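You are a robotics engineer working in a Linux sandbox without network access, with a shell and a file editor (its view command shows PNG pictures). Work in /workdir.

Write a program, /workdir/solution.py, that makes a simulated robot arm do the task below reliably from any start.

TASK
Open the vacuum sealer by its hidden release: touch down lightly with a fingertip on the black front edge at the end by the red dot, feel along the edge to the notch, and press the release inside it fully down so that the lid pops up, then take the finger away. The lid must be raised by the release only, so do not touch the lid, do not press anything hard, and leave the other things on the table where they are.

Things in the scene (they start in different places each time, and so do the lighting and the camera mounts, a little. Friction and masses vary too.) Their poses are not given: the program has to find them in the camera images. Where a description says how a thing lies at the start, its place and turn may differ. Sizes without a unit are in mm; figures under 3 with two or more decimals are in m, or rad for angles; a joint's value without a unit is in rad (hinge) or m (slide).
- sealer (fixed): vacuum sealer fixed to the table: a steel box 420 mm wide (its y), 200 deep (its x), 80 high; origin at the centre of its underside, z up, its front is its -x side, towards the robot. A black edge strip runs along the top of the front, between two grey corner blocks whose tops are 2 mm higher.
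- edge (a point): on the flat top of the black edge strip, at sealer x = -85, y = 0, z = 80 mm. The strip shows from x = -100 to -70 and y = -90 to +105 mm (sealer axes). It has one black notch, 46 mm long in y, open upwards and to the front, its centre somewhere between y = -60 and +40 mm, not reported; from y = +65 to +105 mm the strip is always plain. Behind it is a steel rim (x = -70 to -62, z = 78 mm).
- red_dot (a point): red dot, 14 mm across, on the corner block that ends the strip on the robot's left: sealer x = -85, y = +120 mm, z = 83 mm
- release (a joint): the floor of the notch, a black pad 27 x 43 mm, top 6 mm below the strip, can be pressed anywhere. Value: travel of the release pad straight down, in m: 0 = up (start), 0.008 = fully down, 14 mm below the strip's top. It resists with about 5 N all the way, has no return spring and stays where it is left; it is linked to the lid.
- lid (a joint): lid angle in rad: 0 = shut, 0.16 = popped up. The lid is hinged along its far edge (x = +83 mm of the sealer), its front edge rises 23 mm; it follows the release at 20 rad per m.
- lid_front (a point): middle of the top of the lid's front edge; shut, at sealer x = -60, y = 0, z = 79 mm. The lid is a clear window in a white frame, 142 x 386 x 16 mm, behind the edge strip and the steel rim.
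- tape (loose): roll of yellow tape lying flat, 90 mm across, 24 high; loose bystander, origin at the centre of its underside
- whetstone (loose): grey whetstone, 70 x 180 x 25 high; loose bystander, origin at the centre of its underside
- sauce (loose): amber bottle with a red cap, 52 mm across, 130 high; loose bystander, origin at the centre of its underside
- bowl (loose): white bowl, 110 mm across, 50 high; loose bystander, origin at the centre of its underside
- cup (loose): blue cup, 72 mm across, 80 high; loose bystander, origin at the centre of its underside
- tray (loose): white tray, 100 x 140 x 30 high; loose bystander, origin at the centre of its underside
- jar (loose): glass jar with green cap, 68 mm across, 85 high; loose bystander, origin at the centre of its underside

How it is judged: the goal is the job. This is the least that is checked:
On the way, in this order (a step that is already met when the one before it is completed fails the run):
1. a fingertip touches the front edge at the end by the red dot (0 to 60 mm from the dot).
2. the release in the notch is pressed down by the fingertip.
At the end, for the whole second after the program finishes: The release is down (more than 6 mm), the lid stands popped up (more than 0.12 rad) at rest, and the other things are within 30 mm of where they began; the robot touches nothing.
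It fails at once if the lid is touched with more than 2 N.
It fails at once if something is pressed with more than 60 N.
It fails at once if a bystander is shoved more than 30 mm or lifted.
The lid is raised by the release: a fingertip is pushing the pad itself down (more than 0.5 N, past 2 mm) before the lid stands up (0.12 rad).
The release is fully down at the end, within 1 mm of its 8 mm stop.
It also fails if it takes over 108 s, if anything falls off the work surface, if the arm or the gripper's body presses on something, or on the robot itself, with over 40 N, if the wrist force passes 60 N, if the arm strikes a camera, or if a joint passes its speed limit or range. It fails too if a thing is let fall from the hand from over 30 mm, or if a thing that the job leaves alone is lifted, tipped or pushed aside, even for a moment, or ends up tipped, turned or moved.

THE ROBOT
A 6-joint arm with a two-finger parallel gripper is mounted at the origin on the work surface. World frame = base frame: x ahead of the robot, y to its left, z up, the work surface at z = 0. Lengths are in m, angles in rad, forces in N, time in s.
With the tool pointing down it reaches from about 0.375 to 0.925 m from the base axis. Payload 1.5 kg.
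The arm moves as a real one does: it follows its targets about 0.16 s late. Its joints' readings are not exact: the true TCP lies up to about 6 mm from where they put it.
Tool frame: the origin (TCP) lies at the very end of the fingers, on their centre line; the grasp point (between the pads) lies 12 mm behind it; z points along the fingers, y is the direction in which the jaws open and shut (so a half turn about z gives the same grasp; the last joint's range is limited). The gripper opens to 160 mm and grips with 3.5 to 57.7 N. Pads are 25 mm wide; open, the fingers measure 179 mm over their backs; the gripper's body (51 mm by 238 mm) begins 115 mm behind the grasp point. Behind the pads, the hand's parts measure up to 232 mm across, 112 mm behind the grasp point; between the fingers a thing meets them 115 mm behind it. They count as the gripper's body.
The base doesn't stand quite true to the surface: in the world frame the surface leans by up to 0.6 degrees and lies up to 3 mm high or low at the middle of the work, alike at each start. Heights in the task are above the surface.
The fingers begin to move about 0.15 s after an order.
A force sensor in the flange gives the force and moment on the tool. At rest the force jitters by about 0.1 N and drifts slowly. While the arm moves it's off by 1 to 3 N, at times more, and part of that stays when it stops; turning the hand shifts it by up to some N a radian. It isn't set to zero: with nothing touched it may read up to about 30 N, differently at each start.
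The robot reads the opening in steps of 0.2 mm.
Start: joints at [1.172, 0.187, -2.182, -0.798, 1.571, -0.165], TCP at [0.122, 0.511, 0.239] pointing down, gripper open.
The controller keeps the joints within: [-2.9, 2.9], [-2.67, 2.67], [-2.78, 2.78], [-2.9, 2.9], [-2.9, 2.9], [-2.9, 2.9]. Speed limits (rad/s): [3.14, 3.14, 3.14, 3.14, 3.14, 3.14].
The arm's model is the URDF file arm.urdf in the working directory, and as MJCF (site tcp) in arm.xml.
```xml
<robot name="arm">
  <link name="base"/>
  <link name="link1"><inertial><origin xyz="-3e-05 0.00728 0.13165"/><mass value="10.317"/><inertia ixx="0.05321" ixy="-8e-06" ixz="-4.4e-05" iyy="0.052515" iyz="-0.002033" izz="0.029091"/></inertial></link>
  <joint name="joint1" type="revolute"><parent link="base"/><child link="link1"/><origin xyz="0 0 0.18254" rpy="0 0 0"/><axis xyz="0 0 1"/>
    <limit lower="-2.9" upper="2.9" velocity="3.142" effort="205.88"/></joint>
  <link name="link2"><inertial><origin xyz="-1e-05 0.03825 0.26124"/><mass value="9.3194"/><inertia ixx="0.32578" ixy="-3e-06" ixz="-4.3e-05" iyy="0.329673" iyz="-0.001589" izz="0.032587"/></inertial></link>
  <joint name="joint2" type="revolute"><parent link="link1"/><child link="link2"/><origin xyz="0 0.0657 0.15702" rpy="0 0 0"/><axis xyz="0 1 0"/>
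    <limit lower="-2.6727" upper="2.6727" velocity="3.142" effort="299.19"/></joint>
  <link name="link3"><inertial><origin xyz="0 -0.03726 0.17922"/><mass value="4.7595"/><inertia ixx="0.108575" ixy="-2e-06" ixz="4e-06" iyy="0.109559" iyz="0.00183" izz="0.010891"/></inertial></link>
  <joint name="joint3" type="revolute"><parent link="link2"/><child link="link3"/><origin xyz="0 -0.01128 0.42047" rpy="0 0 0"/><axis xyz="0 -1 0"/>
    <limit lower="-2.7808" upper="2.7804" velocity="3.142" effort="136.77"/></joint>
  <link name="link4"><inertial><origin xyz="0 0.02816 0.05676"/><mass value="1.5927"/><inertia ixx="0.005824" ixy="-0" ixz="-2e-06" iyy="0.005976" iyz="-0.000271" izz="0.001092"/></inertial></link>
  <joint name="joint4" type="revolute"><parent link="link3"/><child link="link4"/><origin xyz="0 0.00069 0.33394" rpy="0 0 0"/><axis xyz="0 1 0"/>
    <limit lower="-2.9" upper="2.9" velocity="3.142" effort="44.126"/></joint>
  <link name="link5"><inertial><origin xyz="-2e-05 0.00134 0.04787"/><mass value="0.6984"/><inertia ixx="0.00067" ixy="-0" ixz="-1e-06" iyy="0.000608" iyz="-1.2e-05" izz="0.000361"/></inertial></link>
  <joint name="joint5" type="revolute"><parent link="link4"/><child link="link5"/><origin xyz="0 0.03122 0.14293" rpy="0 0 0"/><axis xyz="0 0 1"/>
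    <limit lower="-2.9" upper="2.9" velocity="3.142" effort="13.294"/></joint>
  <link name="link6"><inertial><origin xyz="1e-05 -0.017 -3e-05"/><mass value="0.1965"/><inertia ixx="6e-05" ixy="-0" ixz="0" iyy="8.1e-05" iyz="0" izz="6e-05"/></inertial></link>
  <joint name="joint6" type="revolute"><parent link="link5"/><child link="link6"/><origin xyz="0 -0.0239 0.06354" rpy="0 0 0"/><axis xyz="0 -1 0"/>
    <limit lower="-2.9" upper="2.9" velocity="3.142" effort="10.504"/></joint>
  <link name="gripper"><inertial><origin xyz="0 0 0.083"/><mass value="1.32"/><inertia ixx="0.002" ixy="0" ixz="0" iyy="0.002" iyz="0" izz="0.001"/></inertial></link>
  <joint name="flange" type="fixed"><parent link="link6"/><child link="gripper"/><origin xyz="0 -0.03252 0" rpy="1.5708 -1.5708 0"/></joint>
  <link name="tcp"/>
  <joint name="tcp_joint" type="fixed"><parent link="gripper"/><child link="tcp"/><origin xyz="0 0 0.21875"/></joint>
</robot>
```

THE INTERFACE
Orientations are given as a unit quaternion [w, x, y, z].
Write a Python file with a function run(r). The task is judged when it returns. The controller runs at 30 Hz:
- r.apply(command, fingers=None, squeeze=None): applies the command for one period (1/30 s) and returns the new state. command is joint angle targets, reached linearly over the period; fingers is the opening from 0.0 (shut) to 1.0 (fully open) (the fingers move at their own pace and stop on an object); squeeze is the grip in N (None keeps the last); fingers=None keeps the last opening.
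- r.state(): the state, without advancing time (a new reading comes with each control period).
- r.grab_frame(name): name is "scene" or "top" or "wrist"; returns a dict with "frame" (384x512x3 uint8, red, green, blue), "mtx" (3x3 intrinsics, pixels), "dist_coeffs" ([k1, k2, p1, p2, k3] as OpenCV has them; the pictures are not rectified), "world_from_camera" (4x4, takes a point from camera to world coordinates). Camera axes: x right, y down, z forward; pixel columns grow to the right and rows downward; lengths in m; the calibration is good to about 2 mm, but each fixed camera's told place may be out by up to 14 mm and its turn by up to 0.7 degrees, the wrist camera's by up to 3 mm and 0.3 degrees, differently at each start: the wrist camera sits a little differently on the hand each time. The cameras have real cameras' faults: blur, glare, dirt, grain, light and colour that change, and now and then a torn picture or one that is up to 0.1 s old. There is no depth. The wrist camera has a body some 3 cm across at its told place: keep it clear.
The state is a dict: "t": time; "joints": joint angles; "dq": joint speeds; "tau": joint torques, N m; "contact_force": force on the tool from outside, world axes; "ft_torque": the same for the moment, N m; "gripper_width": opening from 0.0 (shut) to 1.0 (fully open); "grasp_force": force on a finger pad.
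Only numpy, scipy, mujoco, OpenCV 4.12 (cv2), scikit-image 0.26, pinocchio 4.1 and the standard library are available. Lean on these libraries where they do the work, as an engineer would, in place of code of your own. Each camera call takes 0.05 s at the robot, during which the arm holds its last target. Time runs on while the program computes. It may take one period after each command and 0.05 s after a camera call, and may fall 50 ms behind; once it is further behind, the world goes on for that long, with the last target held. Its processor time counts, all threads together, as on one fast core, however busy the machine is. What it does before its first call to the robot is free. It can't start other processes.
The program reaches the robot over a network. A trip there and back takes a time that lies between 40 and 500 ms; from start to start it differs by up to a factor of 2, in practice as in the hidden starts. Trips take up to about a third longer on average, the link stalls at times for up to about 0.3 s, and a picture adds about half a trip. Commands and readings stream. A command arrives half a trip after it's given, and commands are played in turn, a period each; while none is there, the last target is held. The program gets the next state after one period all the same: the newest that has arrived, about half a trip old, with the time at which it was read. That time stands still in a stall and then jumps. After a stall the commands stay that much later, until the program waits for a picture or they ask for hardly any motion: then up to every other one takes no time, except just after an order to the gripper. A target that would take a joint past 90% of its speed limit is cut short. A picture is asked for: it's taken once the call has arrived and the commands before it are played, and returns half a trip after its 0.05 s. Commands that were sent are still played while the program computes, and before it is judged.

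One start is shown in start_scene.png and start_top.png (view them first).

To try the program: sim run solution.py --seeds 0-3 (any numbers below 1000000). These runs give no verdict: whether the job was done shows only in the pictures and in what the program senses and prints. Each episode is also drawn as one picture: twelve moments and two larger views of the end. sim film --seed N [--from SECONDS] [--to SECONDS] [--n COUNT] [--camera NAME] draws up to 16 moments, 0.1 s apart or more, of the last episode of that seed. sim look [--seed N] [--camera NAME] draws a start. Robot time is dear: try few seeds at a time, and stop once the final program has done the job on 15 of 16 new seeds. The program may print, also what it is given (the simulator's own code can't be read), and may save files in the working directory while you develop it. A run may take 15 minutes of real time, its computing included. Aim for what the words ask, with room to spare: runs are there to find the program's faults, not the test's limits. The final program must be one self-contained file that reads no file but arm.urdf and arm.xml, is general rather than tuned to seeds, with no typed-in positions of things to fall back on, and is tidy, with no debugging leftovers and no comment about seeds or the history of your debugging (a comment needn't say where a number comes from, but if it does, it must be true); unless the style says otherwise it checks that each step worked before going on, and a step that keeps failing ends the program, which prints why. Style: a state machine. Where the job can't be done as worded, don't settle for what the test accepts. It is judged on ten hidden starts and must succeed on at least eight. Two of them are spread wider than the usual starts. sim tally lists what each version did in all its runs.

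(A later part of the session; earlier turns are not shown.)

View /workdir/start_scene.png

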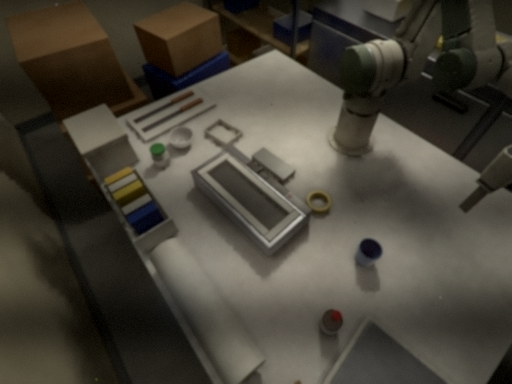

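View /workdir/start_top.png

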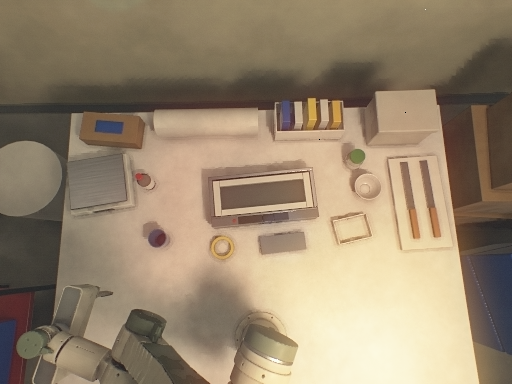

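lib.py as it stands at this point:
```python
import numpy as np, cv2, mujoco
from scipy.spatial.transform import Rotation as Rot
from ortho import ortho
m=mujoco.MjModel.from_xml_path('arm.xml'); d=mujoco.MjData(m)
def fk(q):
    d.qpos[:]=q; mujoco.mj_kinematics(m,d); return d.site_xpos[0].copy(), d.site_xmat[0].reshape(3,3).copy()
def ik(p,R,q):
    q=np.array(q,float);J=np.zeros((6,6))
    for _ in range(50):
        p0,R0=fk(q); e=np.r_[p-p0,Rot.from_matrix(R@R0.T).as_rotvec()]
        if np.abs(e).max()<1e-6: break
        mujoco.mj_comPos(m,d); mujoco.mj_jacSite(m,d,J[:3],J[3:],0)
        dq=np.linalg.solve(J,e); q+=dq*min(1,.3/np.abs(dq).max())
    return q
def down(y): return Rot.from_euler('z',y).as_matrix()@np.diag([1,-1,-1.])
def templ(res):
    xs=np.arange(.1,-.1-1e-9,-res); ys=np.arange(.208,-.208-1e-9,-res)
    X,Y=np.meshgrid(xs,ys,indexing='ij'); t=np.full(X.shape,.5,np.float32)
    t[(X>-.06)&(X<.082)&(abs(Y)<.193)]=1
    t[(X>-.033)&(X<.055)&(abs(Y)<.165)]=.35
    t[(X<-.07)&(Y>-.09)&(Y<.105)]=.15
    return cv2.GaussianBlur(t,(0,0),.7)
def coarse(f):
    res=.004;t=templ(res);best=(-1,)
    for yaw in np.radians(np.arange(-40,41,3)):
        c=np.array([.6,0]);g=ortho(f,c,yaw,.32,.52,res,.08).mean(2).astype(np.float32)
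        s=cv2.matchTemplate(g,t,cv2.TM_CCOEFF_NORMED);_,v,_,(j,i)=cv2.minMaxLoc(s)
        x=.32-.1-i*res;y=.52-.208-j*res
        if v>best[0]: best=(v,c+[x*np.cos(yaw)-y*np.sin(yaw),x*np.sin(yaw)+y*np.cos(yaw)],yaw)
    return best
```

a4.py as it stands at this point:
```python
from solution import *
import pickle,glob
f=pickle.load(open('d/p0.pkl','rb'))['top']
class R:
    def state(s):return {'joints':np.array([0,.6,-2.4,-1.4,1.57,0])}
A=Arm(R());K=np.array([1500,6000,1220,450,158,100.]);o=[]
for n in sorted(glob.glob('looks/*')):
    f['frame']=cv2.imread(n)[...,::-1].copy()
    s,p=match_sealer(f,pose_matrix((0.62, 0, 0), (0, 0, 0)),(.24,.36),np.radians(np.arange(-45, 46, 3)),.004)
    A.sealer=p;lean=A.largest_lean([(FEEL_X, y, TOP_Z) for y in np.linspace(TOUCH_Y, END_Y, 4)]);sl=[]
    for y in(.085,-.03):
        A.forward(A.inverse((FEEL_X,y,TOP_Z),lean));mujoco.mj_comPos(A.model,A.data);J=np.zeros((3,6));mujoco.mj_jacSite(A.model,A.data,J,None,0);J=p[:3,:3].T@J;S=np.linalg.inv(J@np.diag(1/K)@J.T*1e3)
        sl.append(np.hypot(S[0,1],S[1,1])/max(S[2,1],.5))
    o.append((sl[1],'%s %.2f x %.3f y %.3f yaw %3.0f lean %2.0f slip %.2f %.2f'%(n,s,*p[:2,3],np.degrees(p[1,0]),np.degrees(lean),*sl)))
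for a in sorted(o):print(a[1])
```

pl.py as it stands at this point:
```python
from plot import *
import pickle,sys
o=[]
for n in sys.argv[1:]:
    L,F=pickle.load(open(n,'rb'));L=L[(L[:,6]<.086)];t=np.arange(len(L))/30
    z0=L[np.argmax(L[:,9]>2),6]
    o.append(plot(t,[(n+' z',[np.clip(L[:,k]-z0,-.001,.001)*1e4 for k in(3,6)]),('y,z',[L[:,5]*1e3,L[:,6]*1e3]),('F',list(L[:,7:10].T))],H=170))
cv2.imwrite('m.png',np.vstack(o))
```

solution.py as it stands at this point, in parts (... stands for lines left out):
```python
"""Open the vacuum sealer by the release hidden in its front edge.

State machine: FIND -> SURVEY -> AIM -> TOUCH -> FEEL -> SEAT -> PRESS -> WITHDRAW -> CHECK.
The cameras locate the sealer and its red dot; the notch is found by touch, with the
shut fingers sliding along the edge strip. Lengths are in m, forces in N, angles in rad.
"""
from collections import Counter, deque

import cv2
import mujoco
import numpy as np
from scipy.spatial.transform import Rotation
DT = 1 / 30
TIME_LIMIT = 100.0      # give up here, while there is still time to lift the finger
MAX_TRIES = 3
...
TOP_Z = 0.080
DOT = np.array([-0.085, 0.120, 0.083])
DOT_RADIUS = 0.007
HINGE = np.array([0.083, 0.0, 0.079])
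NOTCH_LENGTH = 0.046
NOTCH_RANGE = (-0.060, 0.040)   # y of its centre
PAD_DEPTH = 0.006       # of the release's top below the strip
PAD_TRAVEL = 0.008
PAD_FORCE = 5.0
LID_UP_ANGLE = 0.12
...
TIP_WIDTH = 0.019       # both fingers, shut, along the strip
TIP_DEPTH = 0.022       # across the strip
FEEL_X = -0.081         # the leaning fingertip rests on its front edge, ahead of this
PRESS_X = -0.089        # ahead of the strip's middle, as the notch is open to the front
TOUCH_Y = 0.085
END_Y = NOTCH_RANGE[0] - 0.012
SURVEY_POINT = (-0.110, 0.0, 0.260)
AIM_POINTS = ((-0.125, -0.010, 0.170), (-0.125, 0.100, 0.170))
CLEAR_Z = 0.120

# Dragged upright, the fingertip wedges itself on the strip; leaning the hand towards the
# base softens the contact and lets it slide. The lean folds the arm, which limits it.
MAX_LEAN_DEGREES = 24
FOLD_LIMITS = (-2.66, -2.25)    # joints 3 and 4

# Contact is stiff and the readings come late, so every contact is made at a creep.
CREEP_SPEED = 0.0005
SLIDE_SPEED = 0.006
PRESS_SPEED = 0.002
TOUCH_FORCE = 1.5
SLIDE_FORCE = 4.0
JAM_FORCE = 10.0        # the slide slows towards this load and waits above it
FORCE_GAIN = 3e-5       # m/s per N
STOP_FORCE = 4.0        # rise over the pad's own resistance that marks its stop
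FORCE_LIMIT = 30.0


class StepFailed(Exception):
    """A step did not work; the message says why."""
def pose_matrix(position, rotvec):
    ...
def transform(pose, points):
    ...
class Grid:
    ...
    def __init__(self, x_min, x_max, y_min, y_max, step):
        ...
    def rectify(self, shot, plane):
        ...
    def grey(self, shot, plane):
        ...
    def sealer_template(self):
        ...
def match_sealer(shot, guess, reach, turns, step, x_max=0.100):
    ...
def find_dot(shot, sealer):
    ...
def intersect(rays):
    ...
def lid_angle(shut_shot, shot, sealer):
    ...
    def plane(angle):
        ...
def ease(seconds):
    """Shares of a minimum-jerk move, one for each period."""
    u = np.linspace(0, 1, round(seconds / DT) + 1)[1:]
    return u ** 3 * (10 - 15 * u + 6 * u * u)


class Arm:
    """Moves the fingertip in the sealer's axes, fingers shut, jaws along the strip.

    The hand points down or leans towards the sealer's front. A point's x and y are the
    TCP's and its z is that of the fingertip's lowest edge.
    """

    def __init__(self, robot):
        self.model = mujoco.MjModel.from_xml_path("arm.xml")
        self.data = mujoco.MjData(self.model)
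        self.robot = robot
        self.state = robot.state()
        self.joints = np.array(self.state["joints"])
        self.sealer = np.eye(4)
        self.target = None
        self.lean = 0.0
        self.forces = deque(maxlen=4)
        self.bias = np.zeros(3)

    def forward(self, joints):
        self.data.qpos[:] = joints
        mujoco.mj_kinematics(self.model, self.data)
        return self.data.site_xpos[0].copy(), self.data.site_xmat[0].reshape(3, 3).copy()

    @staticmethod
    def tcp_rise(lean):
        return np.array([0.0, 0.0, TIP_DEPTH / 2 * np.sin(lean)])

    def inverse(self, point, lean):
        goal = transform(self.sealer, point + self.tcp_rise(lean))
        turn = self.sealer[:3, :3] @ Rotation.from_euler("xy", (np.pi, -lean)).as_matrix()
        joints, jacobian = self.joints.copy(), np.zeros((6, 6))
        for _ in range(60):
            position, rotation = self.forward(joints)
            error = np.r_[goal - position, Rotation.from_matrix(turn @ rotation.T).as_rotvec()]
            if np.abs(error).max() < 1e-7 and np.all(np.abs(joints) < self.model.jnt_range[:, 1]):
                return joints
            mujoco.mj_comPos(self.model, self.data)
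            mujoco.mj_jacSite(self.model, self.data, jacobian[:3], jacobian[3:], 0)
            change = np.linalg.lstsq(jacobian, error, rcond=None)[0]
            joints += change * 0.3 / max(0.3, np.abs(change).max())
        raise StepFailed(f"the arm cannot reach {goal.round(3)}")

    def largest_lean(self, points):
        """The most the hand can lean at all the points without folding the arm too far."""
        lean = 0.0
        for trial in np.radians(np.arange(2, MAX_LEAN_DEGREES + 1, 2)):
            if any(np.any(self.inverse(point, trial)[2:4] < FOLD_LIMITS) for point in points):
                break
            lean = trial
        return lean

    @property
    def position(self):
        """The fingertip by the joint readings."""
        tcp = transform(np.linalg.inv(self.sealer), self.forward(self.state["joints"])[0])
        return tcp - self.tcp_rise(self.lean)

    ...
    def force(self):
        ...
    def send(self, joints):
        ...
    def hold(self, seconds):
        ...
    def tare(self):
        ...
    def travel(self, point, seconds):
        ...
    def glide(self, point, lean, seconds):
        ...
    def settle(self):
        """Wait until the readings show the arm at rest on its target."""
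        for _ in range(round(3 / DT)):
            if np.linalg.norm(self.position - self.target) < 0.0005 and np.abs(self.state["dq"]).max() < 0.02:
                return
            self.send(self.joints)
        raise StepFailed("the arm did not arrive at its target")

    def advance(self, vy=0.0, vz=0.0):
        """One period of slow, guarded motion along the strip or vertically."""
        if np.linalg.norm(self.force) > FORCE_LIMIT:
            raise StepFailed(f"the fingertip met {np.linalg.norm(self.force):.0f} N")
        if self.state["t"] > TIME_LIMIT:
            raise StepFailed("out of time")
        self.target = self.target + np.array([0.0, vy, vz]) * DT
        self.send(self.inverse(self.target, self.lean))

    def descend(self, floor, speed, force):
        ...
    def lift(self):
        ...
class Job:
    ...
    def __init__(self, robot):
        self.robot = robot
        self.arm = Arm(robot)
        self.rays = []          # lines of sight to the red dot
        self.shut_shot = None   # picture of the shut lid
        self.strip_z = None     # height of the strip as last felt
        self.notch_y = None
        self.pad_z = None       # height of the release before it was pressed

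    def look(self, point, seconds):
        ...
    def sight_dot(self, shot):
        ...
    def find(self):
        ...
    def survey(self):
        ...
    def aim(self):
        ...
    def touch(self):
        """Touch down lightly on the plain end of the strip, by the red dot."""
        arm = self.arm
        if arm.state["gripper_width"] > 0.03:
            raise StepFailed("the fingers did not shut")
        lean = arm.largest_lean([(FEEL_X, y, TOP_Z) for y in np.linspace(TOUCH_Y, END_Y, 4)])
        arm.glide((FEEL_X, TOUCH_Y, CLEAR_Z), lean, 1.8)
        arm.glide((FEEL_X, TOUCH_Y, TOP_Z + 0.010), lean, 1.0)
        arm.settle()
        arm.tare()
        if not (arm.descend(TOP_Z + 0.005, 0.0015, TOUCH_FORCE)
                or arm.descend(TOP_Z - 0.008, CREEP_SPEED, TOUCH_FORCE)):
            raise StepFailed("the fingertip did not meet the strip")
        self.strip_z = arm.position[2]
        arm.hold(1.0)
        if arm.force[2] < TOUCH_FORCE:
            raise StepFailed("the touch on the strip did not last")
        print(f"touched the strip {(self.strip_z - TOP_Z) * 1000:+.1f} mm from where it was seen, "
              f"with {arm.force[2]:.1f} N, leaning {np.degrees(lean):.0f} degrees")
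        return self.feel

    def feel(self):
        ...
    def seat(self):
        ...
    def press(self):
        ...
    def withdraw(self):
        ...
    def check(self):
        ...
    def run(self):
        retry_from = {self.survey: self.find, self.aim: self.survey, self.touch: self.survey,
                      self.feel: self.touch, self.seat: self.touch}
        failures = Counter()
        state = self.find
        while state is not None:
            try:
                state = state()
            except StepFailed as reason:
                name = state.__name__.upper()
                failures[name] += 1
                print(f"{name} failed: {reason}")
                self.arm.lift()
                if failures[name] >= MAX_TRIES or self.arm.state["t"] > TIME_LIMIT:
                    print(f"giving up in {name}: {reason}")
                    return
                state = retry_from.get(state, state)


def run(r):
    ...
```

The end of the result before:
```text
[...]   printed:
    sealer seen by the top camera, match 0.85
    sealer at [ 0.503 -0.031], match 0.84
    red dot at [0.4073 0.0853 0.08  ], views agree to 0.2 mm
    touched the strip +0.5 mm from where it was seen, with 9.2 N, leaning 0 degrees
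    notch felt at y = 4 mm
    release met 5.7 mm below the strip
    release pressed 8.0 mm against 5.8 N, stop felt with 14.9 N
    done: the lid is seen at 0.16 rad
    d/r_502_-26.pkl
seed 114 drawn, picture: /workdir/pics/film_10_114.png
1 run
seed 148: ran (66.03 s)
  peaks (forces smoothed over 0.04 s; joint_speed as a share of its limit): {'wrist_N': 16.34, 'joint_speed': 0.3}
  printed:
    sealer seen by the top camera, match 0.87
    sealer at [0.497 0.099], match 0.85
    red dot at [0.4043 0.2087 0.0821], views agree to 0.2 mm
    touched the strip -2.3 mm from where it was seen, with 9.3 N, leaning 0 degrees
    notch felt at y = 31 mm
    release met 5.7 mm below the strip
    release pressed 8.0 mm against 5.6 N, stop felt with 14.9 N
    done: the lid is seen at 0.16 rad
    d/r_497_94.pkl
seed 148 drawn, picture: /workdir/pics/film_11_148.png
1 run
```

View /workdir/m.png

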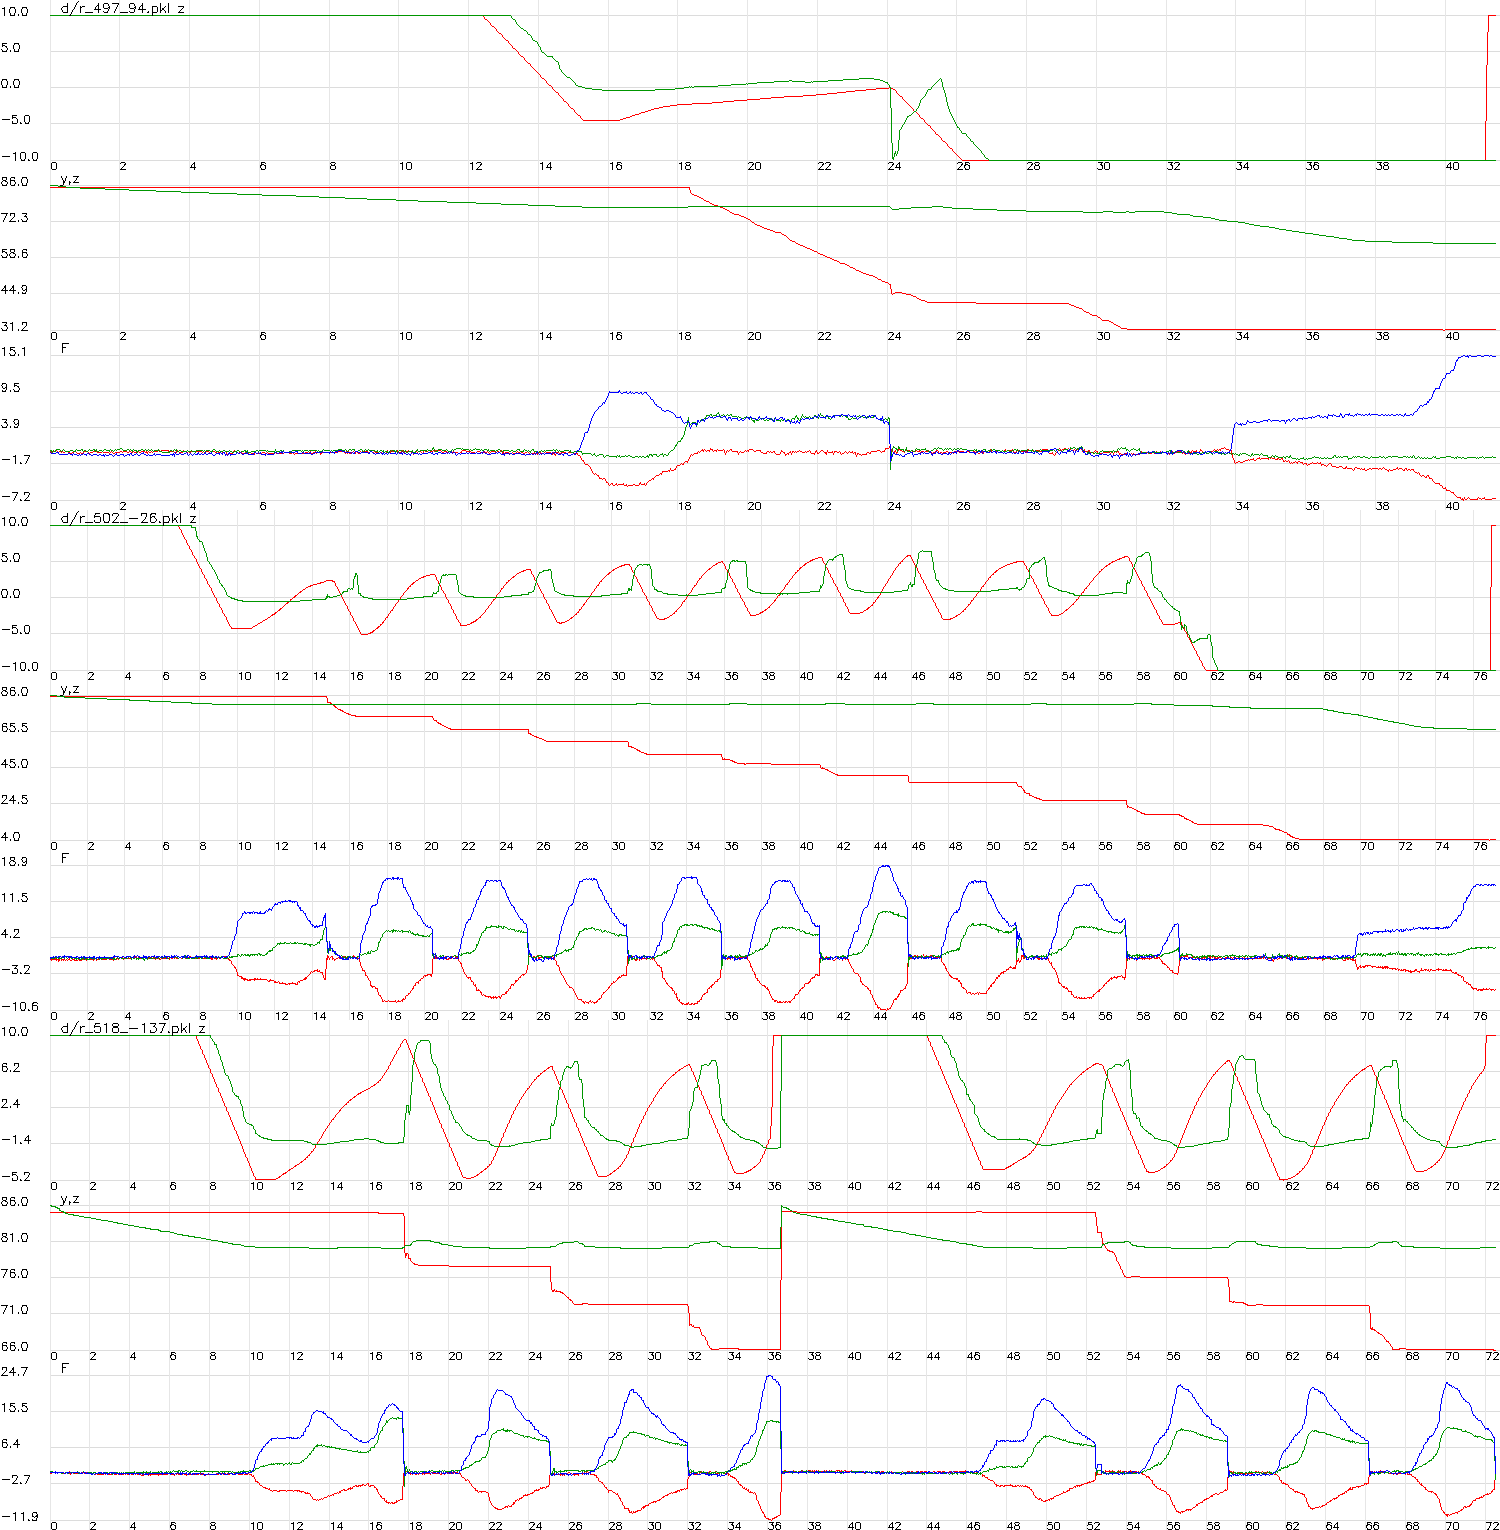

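```bash
cd /workdir; cat > a5.py <<'E'
from lib import *
K=np.array([1500,6000,1220,450,158,100.])
def ev(c,yaw,pi,th):
    Rz=Rot.from_euler('z',yaw,degrees=True).as_matrix();o=[];q=[0,.6,-2.4,-1.4,1.57,0]
    for y in(.085,.02,-.045):
        q=ik(np.r_[c,.08]+Rz@[-.081,y,0],Rz@Rot.from_euler('yx',[pi,th],degrees=True).as_matrix()@np.diag([1,-1,-1.]),q);fk(q);mujoco.mj_comPos(m,d)
        J=np.zeros((3,6));mujoco.mj_jacSite(m,d,J,None,0);J=Rz.T@J;C=J@np.diag(1/K)@J.T*1e3;S=np.linalg.inv(C)
        o.append((np.hypot(S[0,1],S[1,1])/max(S[2,1],.5),q[2],q[3],C[2,2]+C[2,1]))
    return np.min(o,0)
for c,yaw in(((.519,-.139),9),((.503,-.031),3),((.5,.02),12),((.52,-.09),3),((.56,-.08),6),((.6,-.12),12),((.5,-.14),15)):
    print(c,yaw)
    for th in(0,10,20,30,40,50):
        r=[(ev(c,yaw,pi,th),pi) for pi in list(range(-36,1,3))+[10,20,30,40,50]]
        b=[]
        for lim,sel in((-2.66,-1),(-2.72,-1),(-2.72,1)):
            rr=[x for x in r if x[0][1]>lim and x[0][2]>-2.25 and x[1]*sel>=0]
            if rr:
                x=max(rr,key=lambda x:x[0][0]);b.append('pitch %3d slip %.2f Ceff %.2f'%(x[1],x[0][0],x[0][3]))
        print('  roll',th,' | '.join(b))
E
python3 a5.py
```

```text
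(0.519, -0.139) 9
  roll 0 pitch  -3 slip 0.72 Ceff 0.02 | pitch  -6 slip 0.76 Ceff 0.04 | pitch   0 slip 0.67 Ceff -0.00
  roll 10 pitch  -6 slip 0.67 Ceff 0.04 | pitch -12 slip 0.76 Ceff 0.08 | pitch  50 slip 0.75 Ceff -0.03
  roll 20 pitch -12 slip 0.69 Ceff 0.08 | pitch -15 slip 0.73 Ceff 0.10 | pitch  50 slip 0.97 Ceff -0.00
  roll 30 pitch -18 slip 0.72 Ceff 0.10 | pitch -24 slip 0.82 Ceff 0.14 | pitch  50 slip 1.64 Ceff 0.03
  roll 40 pitch   0 slip 0.86 Ceff 0.05 | pitch   0 slip 0.86 Ceff 0.05 | pitch  40 slip 3.37 Ceff 0.06
  roll 50 pitch   0 slip 3.01 Ceff 0.07 | pitch   0 slip 3.01 Ceff 0.07 | pitch  10 slip 3.89 Ceff 0.08
(0.503, -0.031) 3
  roll 0 pitch   0 slip 0.70 Ceff 0.05 | pitch  -3 slip 0.78 Ceff 0.07 | pitch  50 slip 0.88 Ceff -0.01
  roll 10 pitch   0 slip 0.69 Ceff 0.08 | pitch  -3 slip 0.80 Ceff 0.10 | pitch  50 slip 1.21 Ceff 0.01
  roll 20 pitch   0 slip 0.87 Ceff 0.11 | pitch  -6 slip 1.80 Ceff 0.15 | pitch  50 slip 2.30 Ceff 0.04
  roll 30 pitch  -3 slip 3.95 Ceff 0.14 | pitch  -6 slip 4.15 Ceff 0.16 | pitch   0 slip 3.81 Ceff 0.13
  roll 40 pitch  -6 slip 5.83 Ceff 0.15 | pitch -12 slip 6.66 Ceff 0.17 | pitch   0 slip 5.03 Ceff 0.13
  roll 50 pitch -12 slip 7.94 Ceff 0.13 | pitch -15 slip 8.47 Ceff 0.14 | pitch   0 slip 5.97 Ceff 0.12
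(0.5, 0.02) 12
  roll 0 pitch  -3 slip 0.75 Ceff 0.06 | pitch  50 slip 0.79 Ceff -0.02
  roll 10 pitch   0 slip 0.63 Ceff 0.06 | pitch  -3 slip 0.71 Ceff 0.08 | pitch  50 slip 1.02 Ceff 0.00
  roll 20 pitch   0 slip 0.65 Ceff 0.09 | pitch  -6 slip 0.89 Ceff 0.12 | pitch  50 slip 1.71 Ceff 0.03
  roll 30 pitch  -3 slip 1.47 Ceff 0.12 | pitch  -9 slip 3.89 Ceff 0.15 | pitch  40 slip 3.35 Ceff 0.04
  roll 40 pitch  -9 slip 4.76 Ceff 0.13 | pitch -12 slip 5.01 Ceff 0.14 | pitch   0 slip 4.23 Ceff 0.10
  roll 50 pitch -15 slip 6.56 Ceff 0.11 | pitch -18 slip 6.89 Ceff 0.12 | pitch   0 slip 5.17 Ceff 0.10
(0.52, -0.09) 3
  roll 0 pitch  -3 slip 0.73 Ceff 0.05 | pitch  -6 slip 0.80 Ceff 0.07 | pitch  50 slip 0.78 Ceff -0.02
  roll 10 pitch  -3 slip 0.68 Ceff 0.08 | pitch  -9 slip 0.83 Ceff 0.12 | pitch  50 slip 0.98 Ceff -0.00
  roll 20 pitch  -6 slip 0.73 Ceff 0.12 | pitch -12 slip 0.98 Ceff 0.16 | pitch  50 slip 1.53 Ceff 0.03
  roll 30 pitch  -9 slip 1.02 Ceff 0.14 | pitch -15 slip 1.65 Ceff 0.18 | pitch  50 slip 3.21 Ceff 0.06
  roll 40 pitch -15 slip 4.22 Ceff 0.15 | pitch -18 slip 4.32 Ceff 0.16 | pitch   0 slip 3.85 Ceff 0.10
  roll 50 pitch -21 slip 5.20 Ceff 0.12 | pitch -24 slip 5.33 Ceff 0.13 | pitch   0 slip 4.51 Ceff 0.10
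(0.56, -0.08) 6
  roll 0 pitch -12 slip 0.96 Ceff 0.12 | pitch -12 slip 0.96 Ceff 0.12 | pitch  50 slip 0.84 Ceff -0.02
  roll 10 pitch -12 slip 0.90 Ceff 0.15 | pitch -15 slip 1.02 Ceff 0.18 | pitch  50 slip 1.05 Ceff 0.01
  roll 20 pitch -15 slip 1.03 Ceff 0.20 | pitch -21 slip 1.57 Ceff 0.25 | pitch  50 slip 1.60 Ceff 0.03
  roll 30 pitch -21 slip 1.89 Ceff 0.24 | pitch -24 slip 2.70 Ceff 0.27 | pitch  50 slip 3.16 Ceff 0.07
  roll 40 pitch -24 slip 3.47 Ceff 0.22 | pitch -30 slip 4.57 Ceff 0.27 | pitch  20 slip 3.60 Ceff 0.08
  roll 50 pitch -30 slip 4.91 Ceff 0.18 | pitch -36 slip 5.17 Ceff 0.22 | pitch   0 slip 4.26 Ceff 0.11
(0.6, -0.12) 12
  roll 0 pitch -18 slip 1.04 Ceff 0.16 | pitch -18 slip 1.04 Ceff 0.16 | pitch  50 slip 0.78 Ceff -0.03
  roll 10 pitch -24 slip 1.13 Ceff 0.23 | pitch -24 slip 1.13 Ceff 0.23 | pitch  50 slip 0.91 Ceff -0.01
  roll 20 pitch -30 slip 1.28 Ceff 0.28 | pitch -30 slip 1.28 Ceff 0.28 | pitch  50 slip 1.23 Ceff 0.02
  roll 30 pitch -36 slip 1.42 Ceff 0.31 | pitch -36 slip 1.42 Ceff 0.31 | pitch  50 slip 2.14 Ceff 0.06
  roll 40 pitch -36 slip 1.17 Ceff 0.24 | pitch -36 slip 1.17 Ceff 0.24 | pitch  40 slip 3.38 Ceff 0.08
  roll 50 pitch   0 slip 1.99 Ceff 0.10 | pitch   0 slip 1.99 Ceff 0.10 | pitch  10 slip 3.87 Ceff 0.10
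(0.5, -0.14) 15
  roll 0 pitch   0 slip 0.66 Ceff -0.03 | pitch   0 slip 0.66 Ceff -0.03
  roll 10 pitch  -3 slip 0.59 Ceff -0.01 | pitch  -6 slip 0.63 Ceff 0.00 | pitch  50 slip 0.65 Ceff -0.06
  roll 20 pitch -12 slip 0.63 Ceff 0.03 | pitch -15 slip 0.66 Ceff 0.05 | pitch  50 slip 0.79 Ceff -0.03
  roll 30 pitch -21 slip 0.66 Ceff 0.05 | pitch -24 slip 0.70 Ceff 0.07 | pitch  50 slip 1.18 Ceff 0.01
  roll 40 pitch   0 slip 0.74 Ceff 0.02 | pitch -36 slip 0.74 Ceff 0.05 | pitch  50 slip 2.75 Ceff 0.06
  roll 50 pitch   0 slip 2.18 Ceff 0.05 | pitch   0 slip 2.18 Ceff 0.05 | pitch  10 slip 3.83 Ceff 0.06
```

```bash
cd /workdir; python3 - <<'E'
s=open('solution.py').read()
def rep(a,b):
    global s
    assert s.count(a)==1,a
    s=s.replace(a,b)
def block(a,b,new):
    global s
    i=s.index(a);j=s.index(b,i);s=s[:i]+new+s[j:]
block("State machine:",'"""\nfrom','''State machine: FIND -> SURVEY -> AIM -> TOUCH -> SLIDE [-> PAT] -> SEAT -> PRESS -> WITHDRAW -> CHECK.
The cameras locate the sealer and its red dot; the notch is found by touch, with the shut
fingers sliding along the edge strip, or patting along it where sliding would wedge them.
Lengths are in m, forces in N, angles in rad.
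''')
rep("FOLD_LIMITS = (-2.66, -2.25)    # joints 3 and 4\n",'''FOLD_LIMITS = (-2.71, -2.25)    # joints 3 and 4
JOINT_STIFFNESS = np.array([1500, 6000, 1220, 450, 158, 100.0])     # N m/rad, approximate
FRICTION = 1.2                  # allowed for between fingertip and strip
PAT_STEP = 0.018                # under the fingertip's width, so that the pats overlap
NOTCH_SINK = 0.0015             # sinking this far below the strip means the notch
''')
rep("JAM_FORCE = 10.0        # the slide slows towards this load and waits above it\n","JAM_FORCE = 11.0\n")
rep('''    @staticmethod
    def tcp_rise''','''    def jacobian(self):
        """The TCP's Jacobian at the joints last given to forward()."""
        jacobian = np.zeros((6, 6))
        mujoco.mj_comPos(self.model, self.data)
        mujoco.mj_jacSite(self.model, self.data, jacobian[:3], jacobian[3:], 0)
        return jacobian

    @staticmethod
    def tcp_rise''')
rep("joints, jacobian = self.joints.copy(), np.zeros((6, 6))","joints = self.joints.copy()")
rep('''            mujoco.mj_comPos(self.model, self.data)
            mujoco.mj_jacSite(self.model, self.data, jacobian[:3], jacobian[3:], 0)
            change = np.linalg.lstsq(jacobian,''','''            change = np.linalg.lstsq(self.jacobian(),''')
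rep('''    @property
    def position''','''    def would_wedge(self):
        """Whether dragging a stuck fingertip from here raises its grip faster than the pull on it."""
        self.forward(self.joints)
        jacobian = self.sealer[:3, :3].T @ self.jacobian()[:3]
        force = np.linalg.solve(jacobian / JOINT_STIFFNESS @ jacobian.T, (0, 1, 0))
        return np.hypot(*force[:2]) < FRICTION * force[2]

    @property
    def position''')
rep("        self.notch_y = None\n","        self.strip_y = None     # where it was last felt\n        self.notch_y = None\n")
rep("        self.strip_z = arm.position[2]\n        arm.hold","        _, self.strip_y, self.strip_z = arm.position\n        arm.hold")
rep("        return self.feel\n","        return self.slide\n")
block("    def feel(","    def seat",'''    def slide(self):
        """Slide along the strip under light force; where support ends, stop and sound for the notch."""
        arm = self.arm
        speed = 0.0
        heights = deque([self.strip_z], maxlen=45)
        while max(arm.position[2], arm.target[2]) > self.strip_z - NOTCH_SINK:
            if arm.target[1] < END_Y:
                raise StepFailed("no notch was felt along the strip")
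            load = arm.force[2]
            if load > TOUCH_FORCE:
                _, self.strip_y, height = arm.position
                heights.append(height)
                self.strip_z = np.median(heights)
                if arm.would_wedge() or (load > JAM_FORCE and arm.force[1] > SLIDE_FORCE):
                    print(f"sliding would wedge the fingertip: patting on from y = {self.strip_y * 1000:.0f} mm")
                    return self.pat
                wanted, vz = SLIDE_SPEED, FORCE_GAIN * (load - SLIDE_FORCE)
            else:
                wanted, vz = 0.0, -CREEP_SPEED
            speed += np.clip(wanted - speed, -0.015 * DT, 0.015 * DT)
            arm.advance(-speed, vz)
        return self.notch_from(self.strip_y)

    def pat(self):
        """Go on along the strip in light, overlapping touches until one finds no support."""
        arm = self.arm
        while self.strip_y > END_Y + PAT_STEP / 2:
            y = self.strip_y - PAT_STEP
            arm.glide((FEEL_X, self.strip_y, self.strip_z + 0.002), arm.lean, 0.5)
            arm.glide((FEEL_X, y, self.strip_z + 0.0008), arm.lean, 0.9)
            arm.settle()
            if not arm.descend(self.strip_z - NOTCH_SINK - 0.0005, CREEP_SPEED, TOUCH_FORCE):
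                return self.notch_from(y + PAT_STEP / 2)
            self.strip_y, self.strip_z = y, arm.position[2]
        raise StepFailed("no notch was felt along the strip")

    def notch_from(self, brink_y):
        """Place the notch by where the fingertip lost the strip, and go on to seat it there."""
        self.notch_y = brink_y - (NOTCH_LENGTH - TIP_WIDTH) / 2
        if not NOTCH_RANGE[0] - 0.016 < self.notch_y < NOTCH_RANGE[1] + 0.016:
            raise StepFailed("the fingertip sank where the notch cannot be")
        print(f"notch felt at y = {self.notch_y * 1000:.0f} mm")
        return self.seat

''')
rep("self.feel: self.touch,","self.slide: self.touch, self.pat: self.touch,")
open('solution.py','w').write(s)
E
python3 a4.py | awk '{print $NF}' | sort -n | head -20 | xargs; rm d/r_*; cat solution.py tail.py > dbg.py; for s in 103 114 153; do sim run dbg.py --seeds $s; done; python3 pl.py d/r_*
```

View /workdir/m.png

```text
0.86 0.94 0.95 0.95 1.02 1.06 1.08 1.10 1.15 1.17 1.18 1.19 1.20 1.20 1.24 1.27 1.29 1.31 1.36 1.41
seed 103: ran (86.39 s)
  peaks (forces smoothed over 0.04 s; joint_speed as a share of its limit): {'wrist_N': 16.24, 'joint_speed': 0.3}
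  printed:
    sealer seen by the top camera, match 0.82
    sealer at [ 0.519 -0.139], match 0.87
    red dot at [ 0.4169 -0.031   0.0805], views agree to 0.2 mm
    touched the strip +0.3 mm from where it was seen, with 7.6 N, leaning 6 degrees
    sliding would wedge the fingertip: patting on from y = 85 mm
    notch felt at y = -46 mm
    release met 6.1 mm below the strip
    release pressed 8.1 mm against 5.9 N, stop felt with 15.2 N
    done: the lid is seen at 0.16 rad
    d/r_518_-137.pkl
seed 103 drawn, picture: /workdir/pics/film_12_103.png
1 run
seed 114: ran (70.63 s)
  peaks (forces smoothed over 0.04 s; joint_speed as a share of its limit): {'wrist_N': 17.77, 'joint_speed': 0.3}
  printed:
    sealer seen by the top camera, match 0.85
    sealer at [ 0.503 -0.031], match 0.84
    red dot at [0.4073 0.0853 0.08  ], views agree to 0.2 mm
    touched the strip +0.6 mm from where it was seen, with 7.4 N, leaning 4 degrees
    sliding would wedge the fingertip: patting on from y = 85 mm
    notch felt at y = 8 mm
    release met 6.0 mm below the strip
    release pressed 8.0 mm against 5.6 N, stop felt with 14.0 N
    done: the lid is seen at 0.16 rad
    d/r_502_-26.pkl
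seed 114 drawn, picture: /workdir/pics/film_13_114.png
1 run
seed 153: ran (63.53 s)
  peaks (forces smoothed over 0.04 s; joint_speed as a share of its limit): {'wrist_N': 18.74, 'joint_speed': 0.3}
  printed:
    sealer seen by the top camera, match 0.82
    sealer at [ 0.569 -0.089], match 0.77
    red dot at [0.4679 0.0142 0.0814], views agree to 0.1 mm
    touched the strip -0.5 mm from where it was seen, with 6.2 N, leaning 16 degrees
    sliding would wedge the fingertip: patting on from y = 85 mm
    notch felt at y = 44 mm
    release met 6.6 mm below the strip
    release pressed 8.1 mm against 6.0 N, stop felt with 14.3 N
    done: the lid is seen at 0.16 rad
    d/r_569_-92.pkl
seed 153 drawn, picture: /workdir/pics/film_14_153.png
1 run
```

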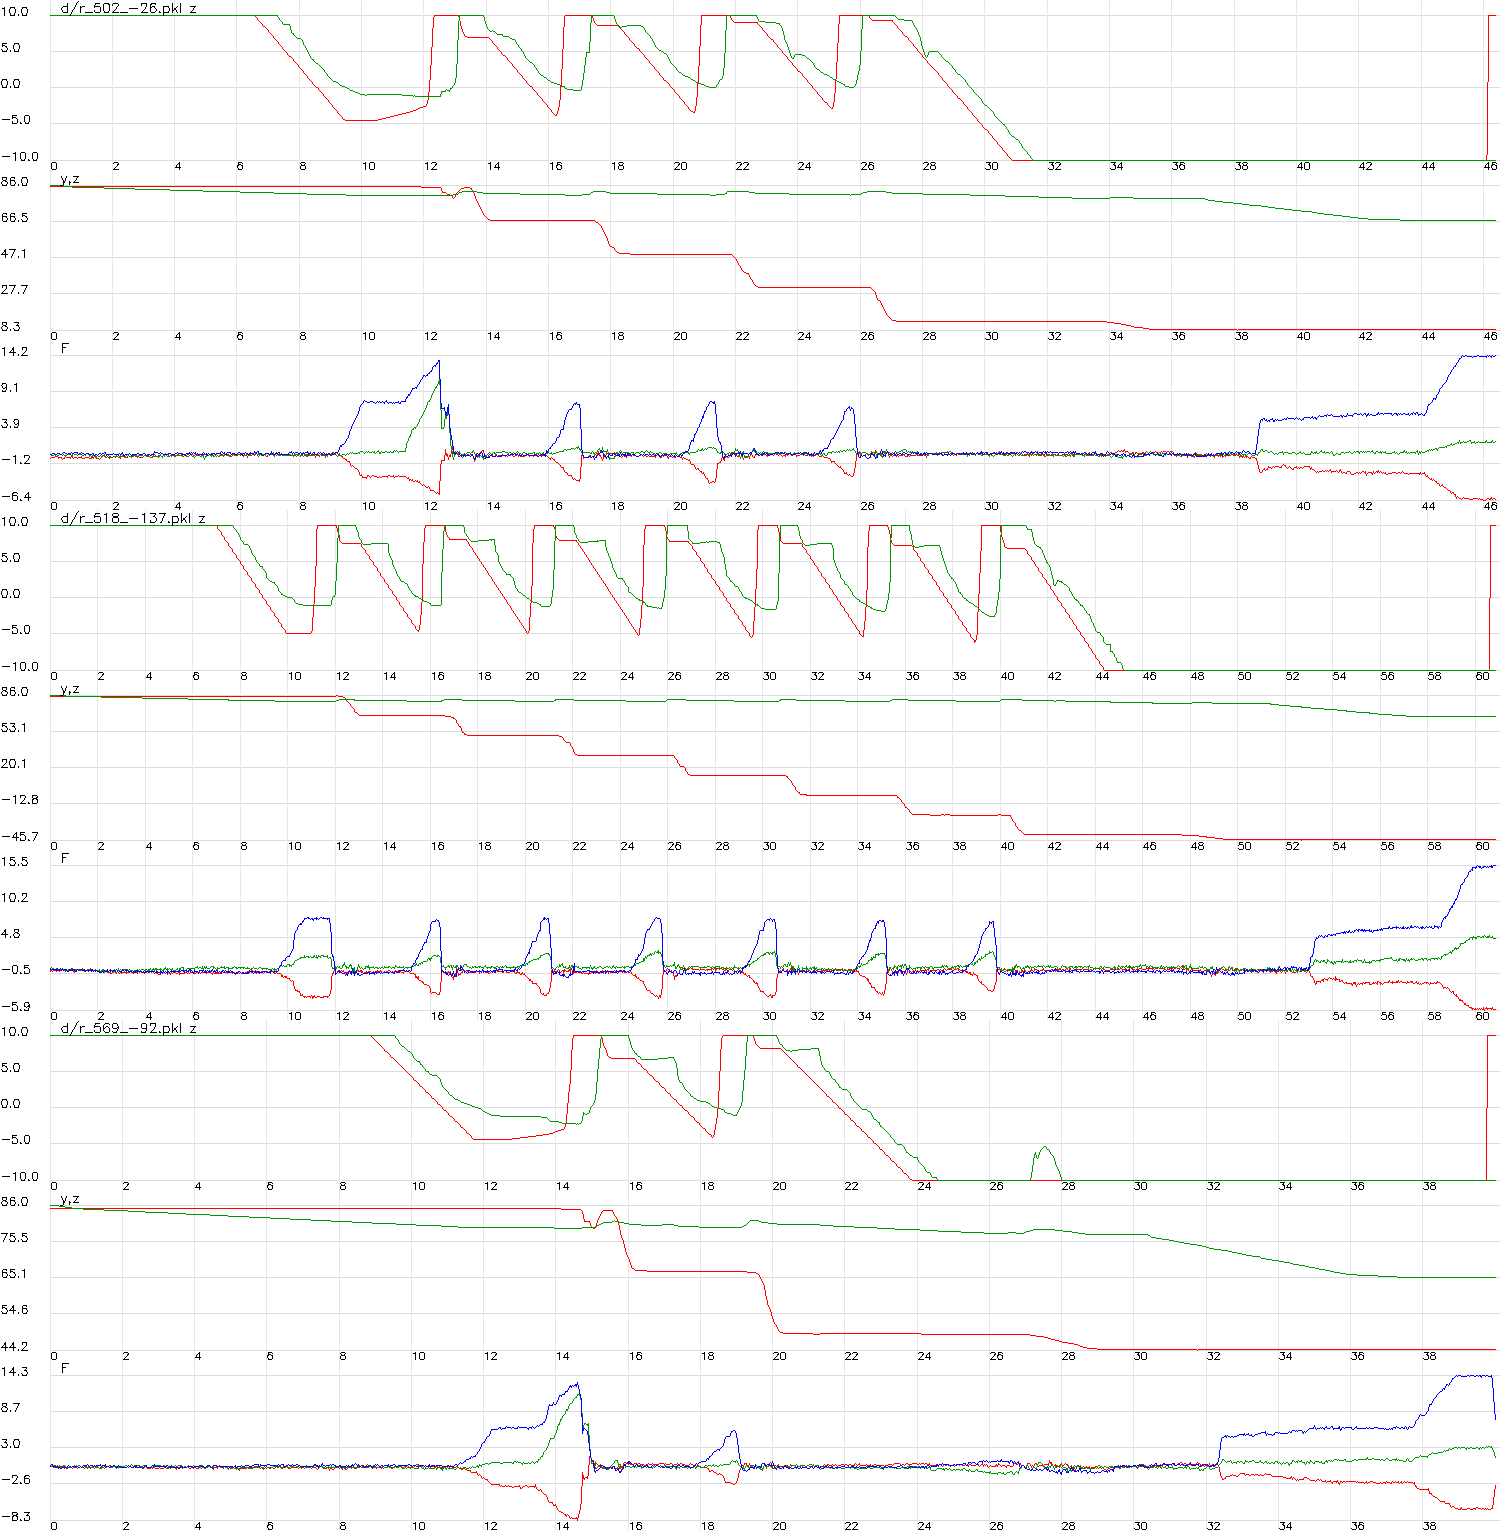

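```bash
cd /workdir; python3 - <<'E'
s=open('solution.py').read()
def rep(a,b):
    global s
    assert s.count(a)==1,a
    s=s.replace(a,b)
def block(a,b,new):
    global s
    i=s.index(a);j=s.index(b,i);s=s[:i]+new+s[j:]
block("    def would_wedge","    @property\n    def position",'''    def drag_response(self):
        """How the force on a stuck fingertip grows, in N/m, as the arm drags it towards -y."""
        self.forward(self.joints)
        jacobian = self.sealer[:3, :3].T @ self.jacobian()[:3]
        return np.linalg.solve(jacobian / JOINT_STIFFNESS @ jacobian.T, (0, 1, 0))

''')
rep("def advance(self, vy=0.0, vz=0.0):","def advance(self, vx=0.0, vy=0.0, vz=0.0):")
rep("slow, guarded motion along the strip or vertically.","slow, guarded motion.")
rep("np.array([0.0, vy, vz])","np.array([vx, vy, vz])")
rep("            load = arm.force[2]\n","            load, drag = arm.force[2], arm.drag_response()\n")
rep('''                if arm.would_wedge() or (load''','''                would_wedge = np.hypot(*drag[:2]) < FRICTION * drag[2]
                if would_wedge or (load''')
rep("            arm.advance(-speed, vz)\n",'''            # Where dragging adds load, setting off a little towards the front helps the tip break free.
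            veer = 0.25 if drag[2] > 0 and arm.target[1] > TOUCH_Y - 0.003 else 0.0
            arm.advance(-veer * speed, -speed, vz)
''')
rep("arm.glide((FEEL_X, self.strip_y, self.strip_z + 0.002)","arm.glide((*arm.target[:2], self.strip_z + 0.002)")
rep("JAM_FORCE = 11.0","JAM_FORCE = 12.0")
rep("arm.descend(TOP_Z + 0.005,","arm.descend(TOP_Z + 0.004,")
open('solution.py','w').write(s)
E
rm d/r_*; cat solution.py tail.py > dbg.py; for s in 114 109 130; do sim run dbg.py --seeds $s; done; python3 pl.py d/r_*
```

View /workdir/m.png

```text
seed 114: ran (68.58 s)
  peaks (forces smoothed over 0.04 s; joint_speed as a share of its limit): {'wrist_N': 15.39, 'joint_speed': 0.3}
  printed:
    sealer seen by the top camera, match 0.85
    sealer at [ 0.503 -0.031], match 0.84
    red dot at [0.4073 0.0853 0.08  ], views agree to 0.2 mm
    touched the strip +0.6 mm from where it was seen, with 7.8 N, leaning 4 degrees
    sliding would wedge the fingertip: patting on from y = 60 mm
    notch felt at y = 1 mm
    release met 6.0 mm below the strip
    release pressed 8.0 mm against 6.1 N, stop felt with 14.6 N
    done: the lid is seen at 0.16 rad
    d/r_502_-26.pkl
seed 114 drawn, picture: /workdir/pics/film_15_114.png
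1 run
seed 109: ran (71.64 s)
  peaks (forces smoothed over 0.04 s; joint_speed as a share of its limit): {'wrist_N': 16.08, 'joint_speed': 0.29}
  printed:
    sealer seen by the top camera, match 0.86
    sealer at [0.5   0.172], match 0.76
    red dot at [0.4227 0.2952 0.0797], views agree to 0.2 mm
    touched the strip -0.5 mm from where it was seen, with 8.3 N, leaning 6 degrees
    notch felt at y = -39 mm
    release met 5.7 mm below the strip
    release pressed 8.0 mm against 5.7 N, stop felt with 14.9 N
    done: the lid is seen at 0.16 rad
    d/r_499_169.pkl
seed 109 drawn, picture: /workdir/pics/film_16_109.png
1 run
seed 130: ran (67.28 s)
  peaks (forces smoothed over 0.04 s; joint_speed as a share of its limit): {'wrist_N': 15.86, 'joint_speed': 0.3}
  printed:
    sealer seen by the top camera, match 0.89
    sealer at [ 0.587 -0.159], match 0.80
    red dot at [ 0.5049 -0.042   0.08  ], views agree to 0.2 mm
    touched the strip +0.8 mm from where it was seen, with 6.1 N, leaning 18 degrees
    notch felt at y = -12 mm
    release met 6.0 mm below the strip
    release pressed 8.0 mm against 5.4 N, stop felt with 14.2 N
    done: the lid is seen at 0.16 rad
    d/r_586_-164.pkl
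seed 130 drawn, picture: /workdir/pics/film_17_130.png
1 run
```

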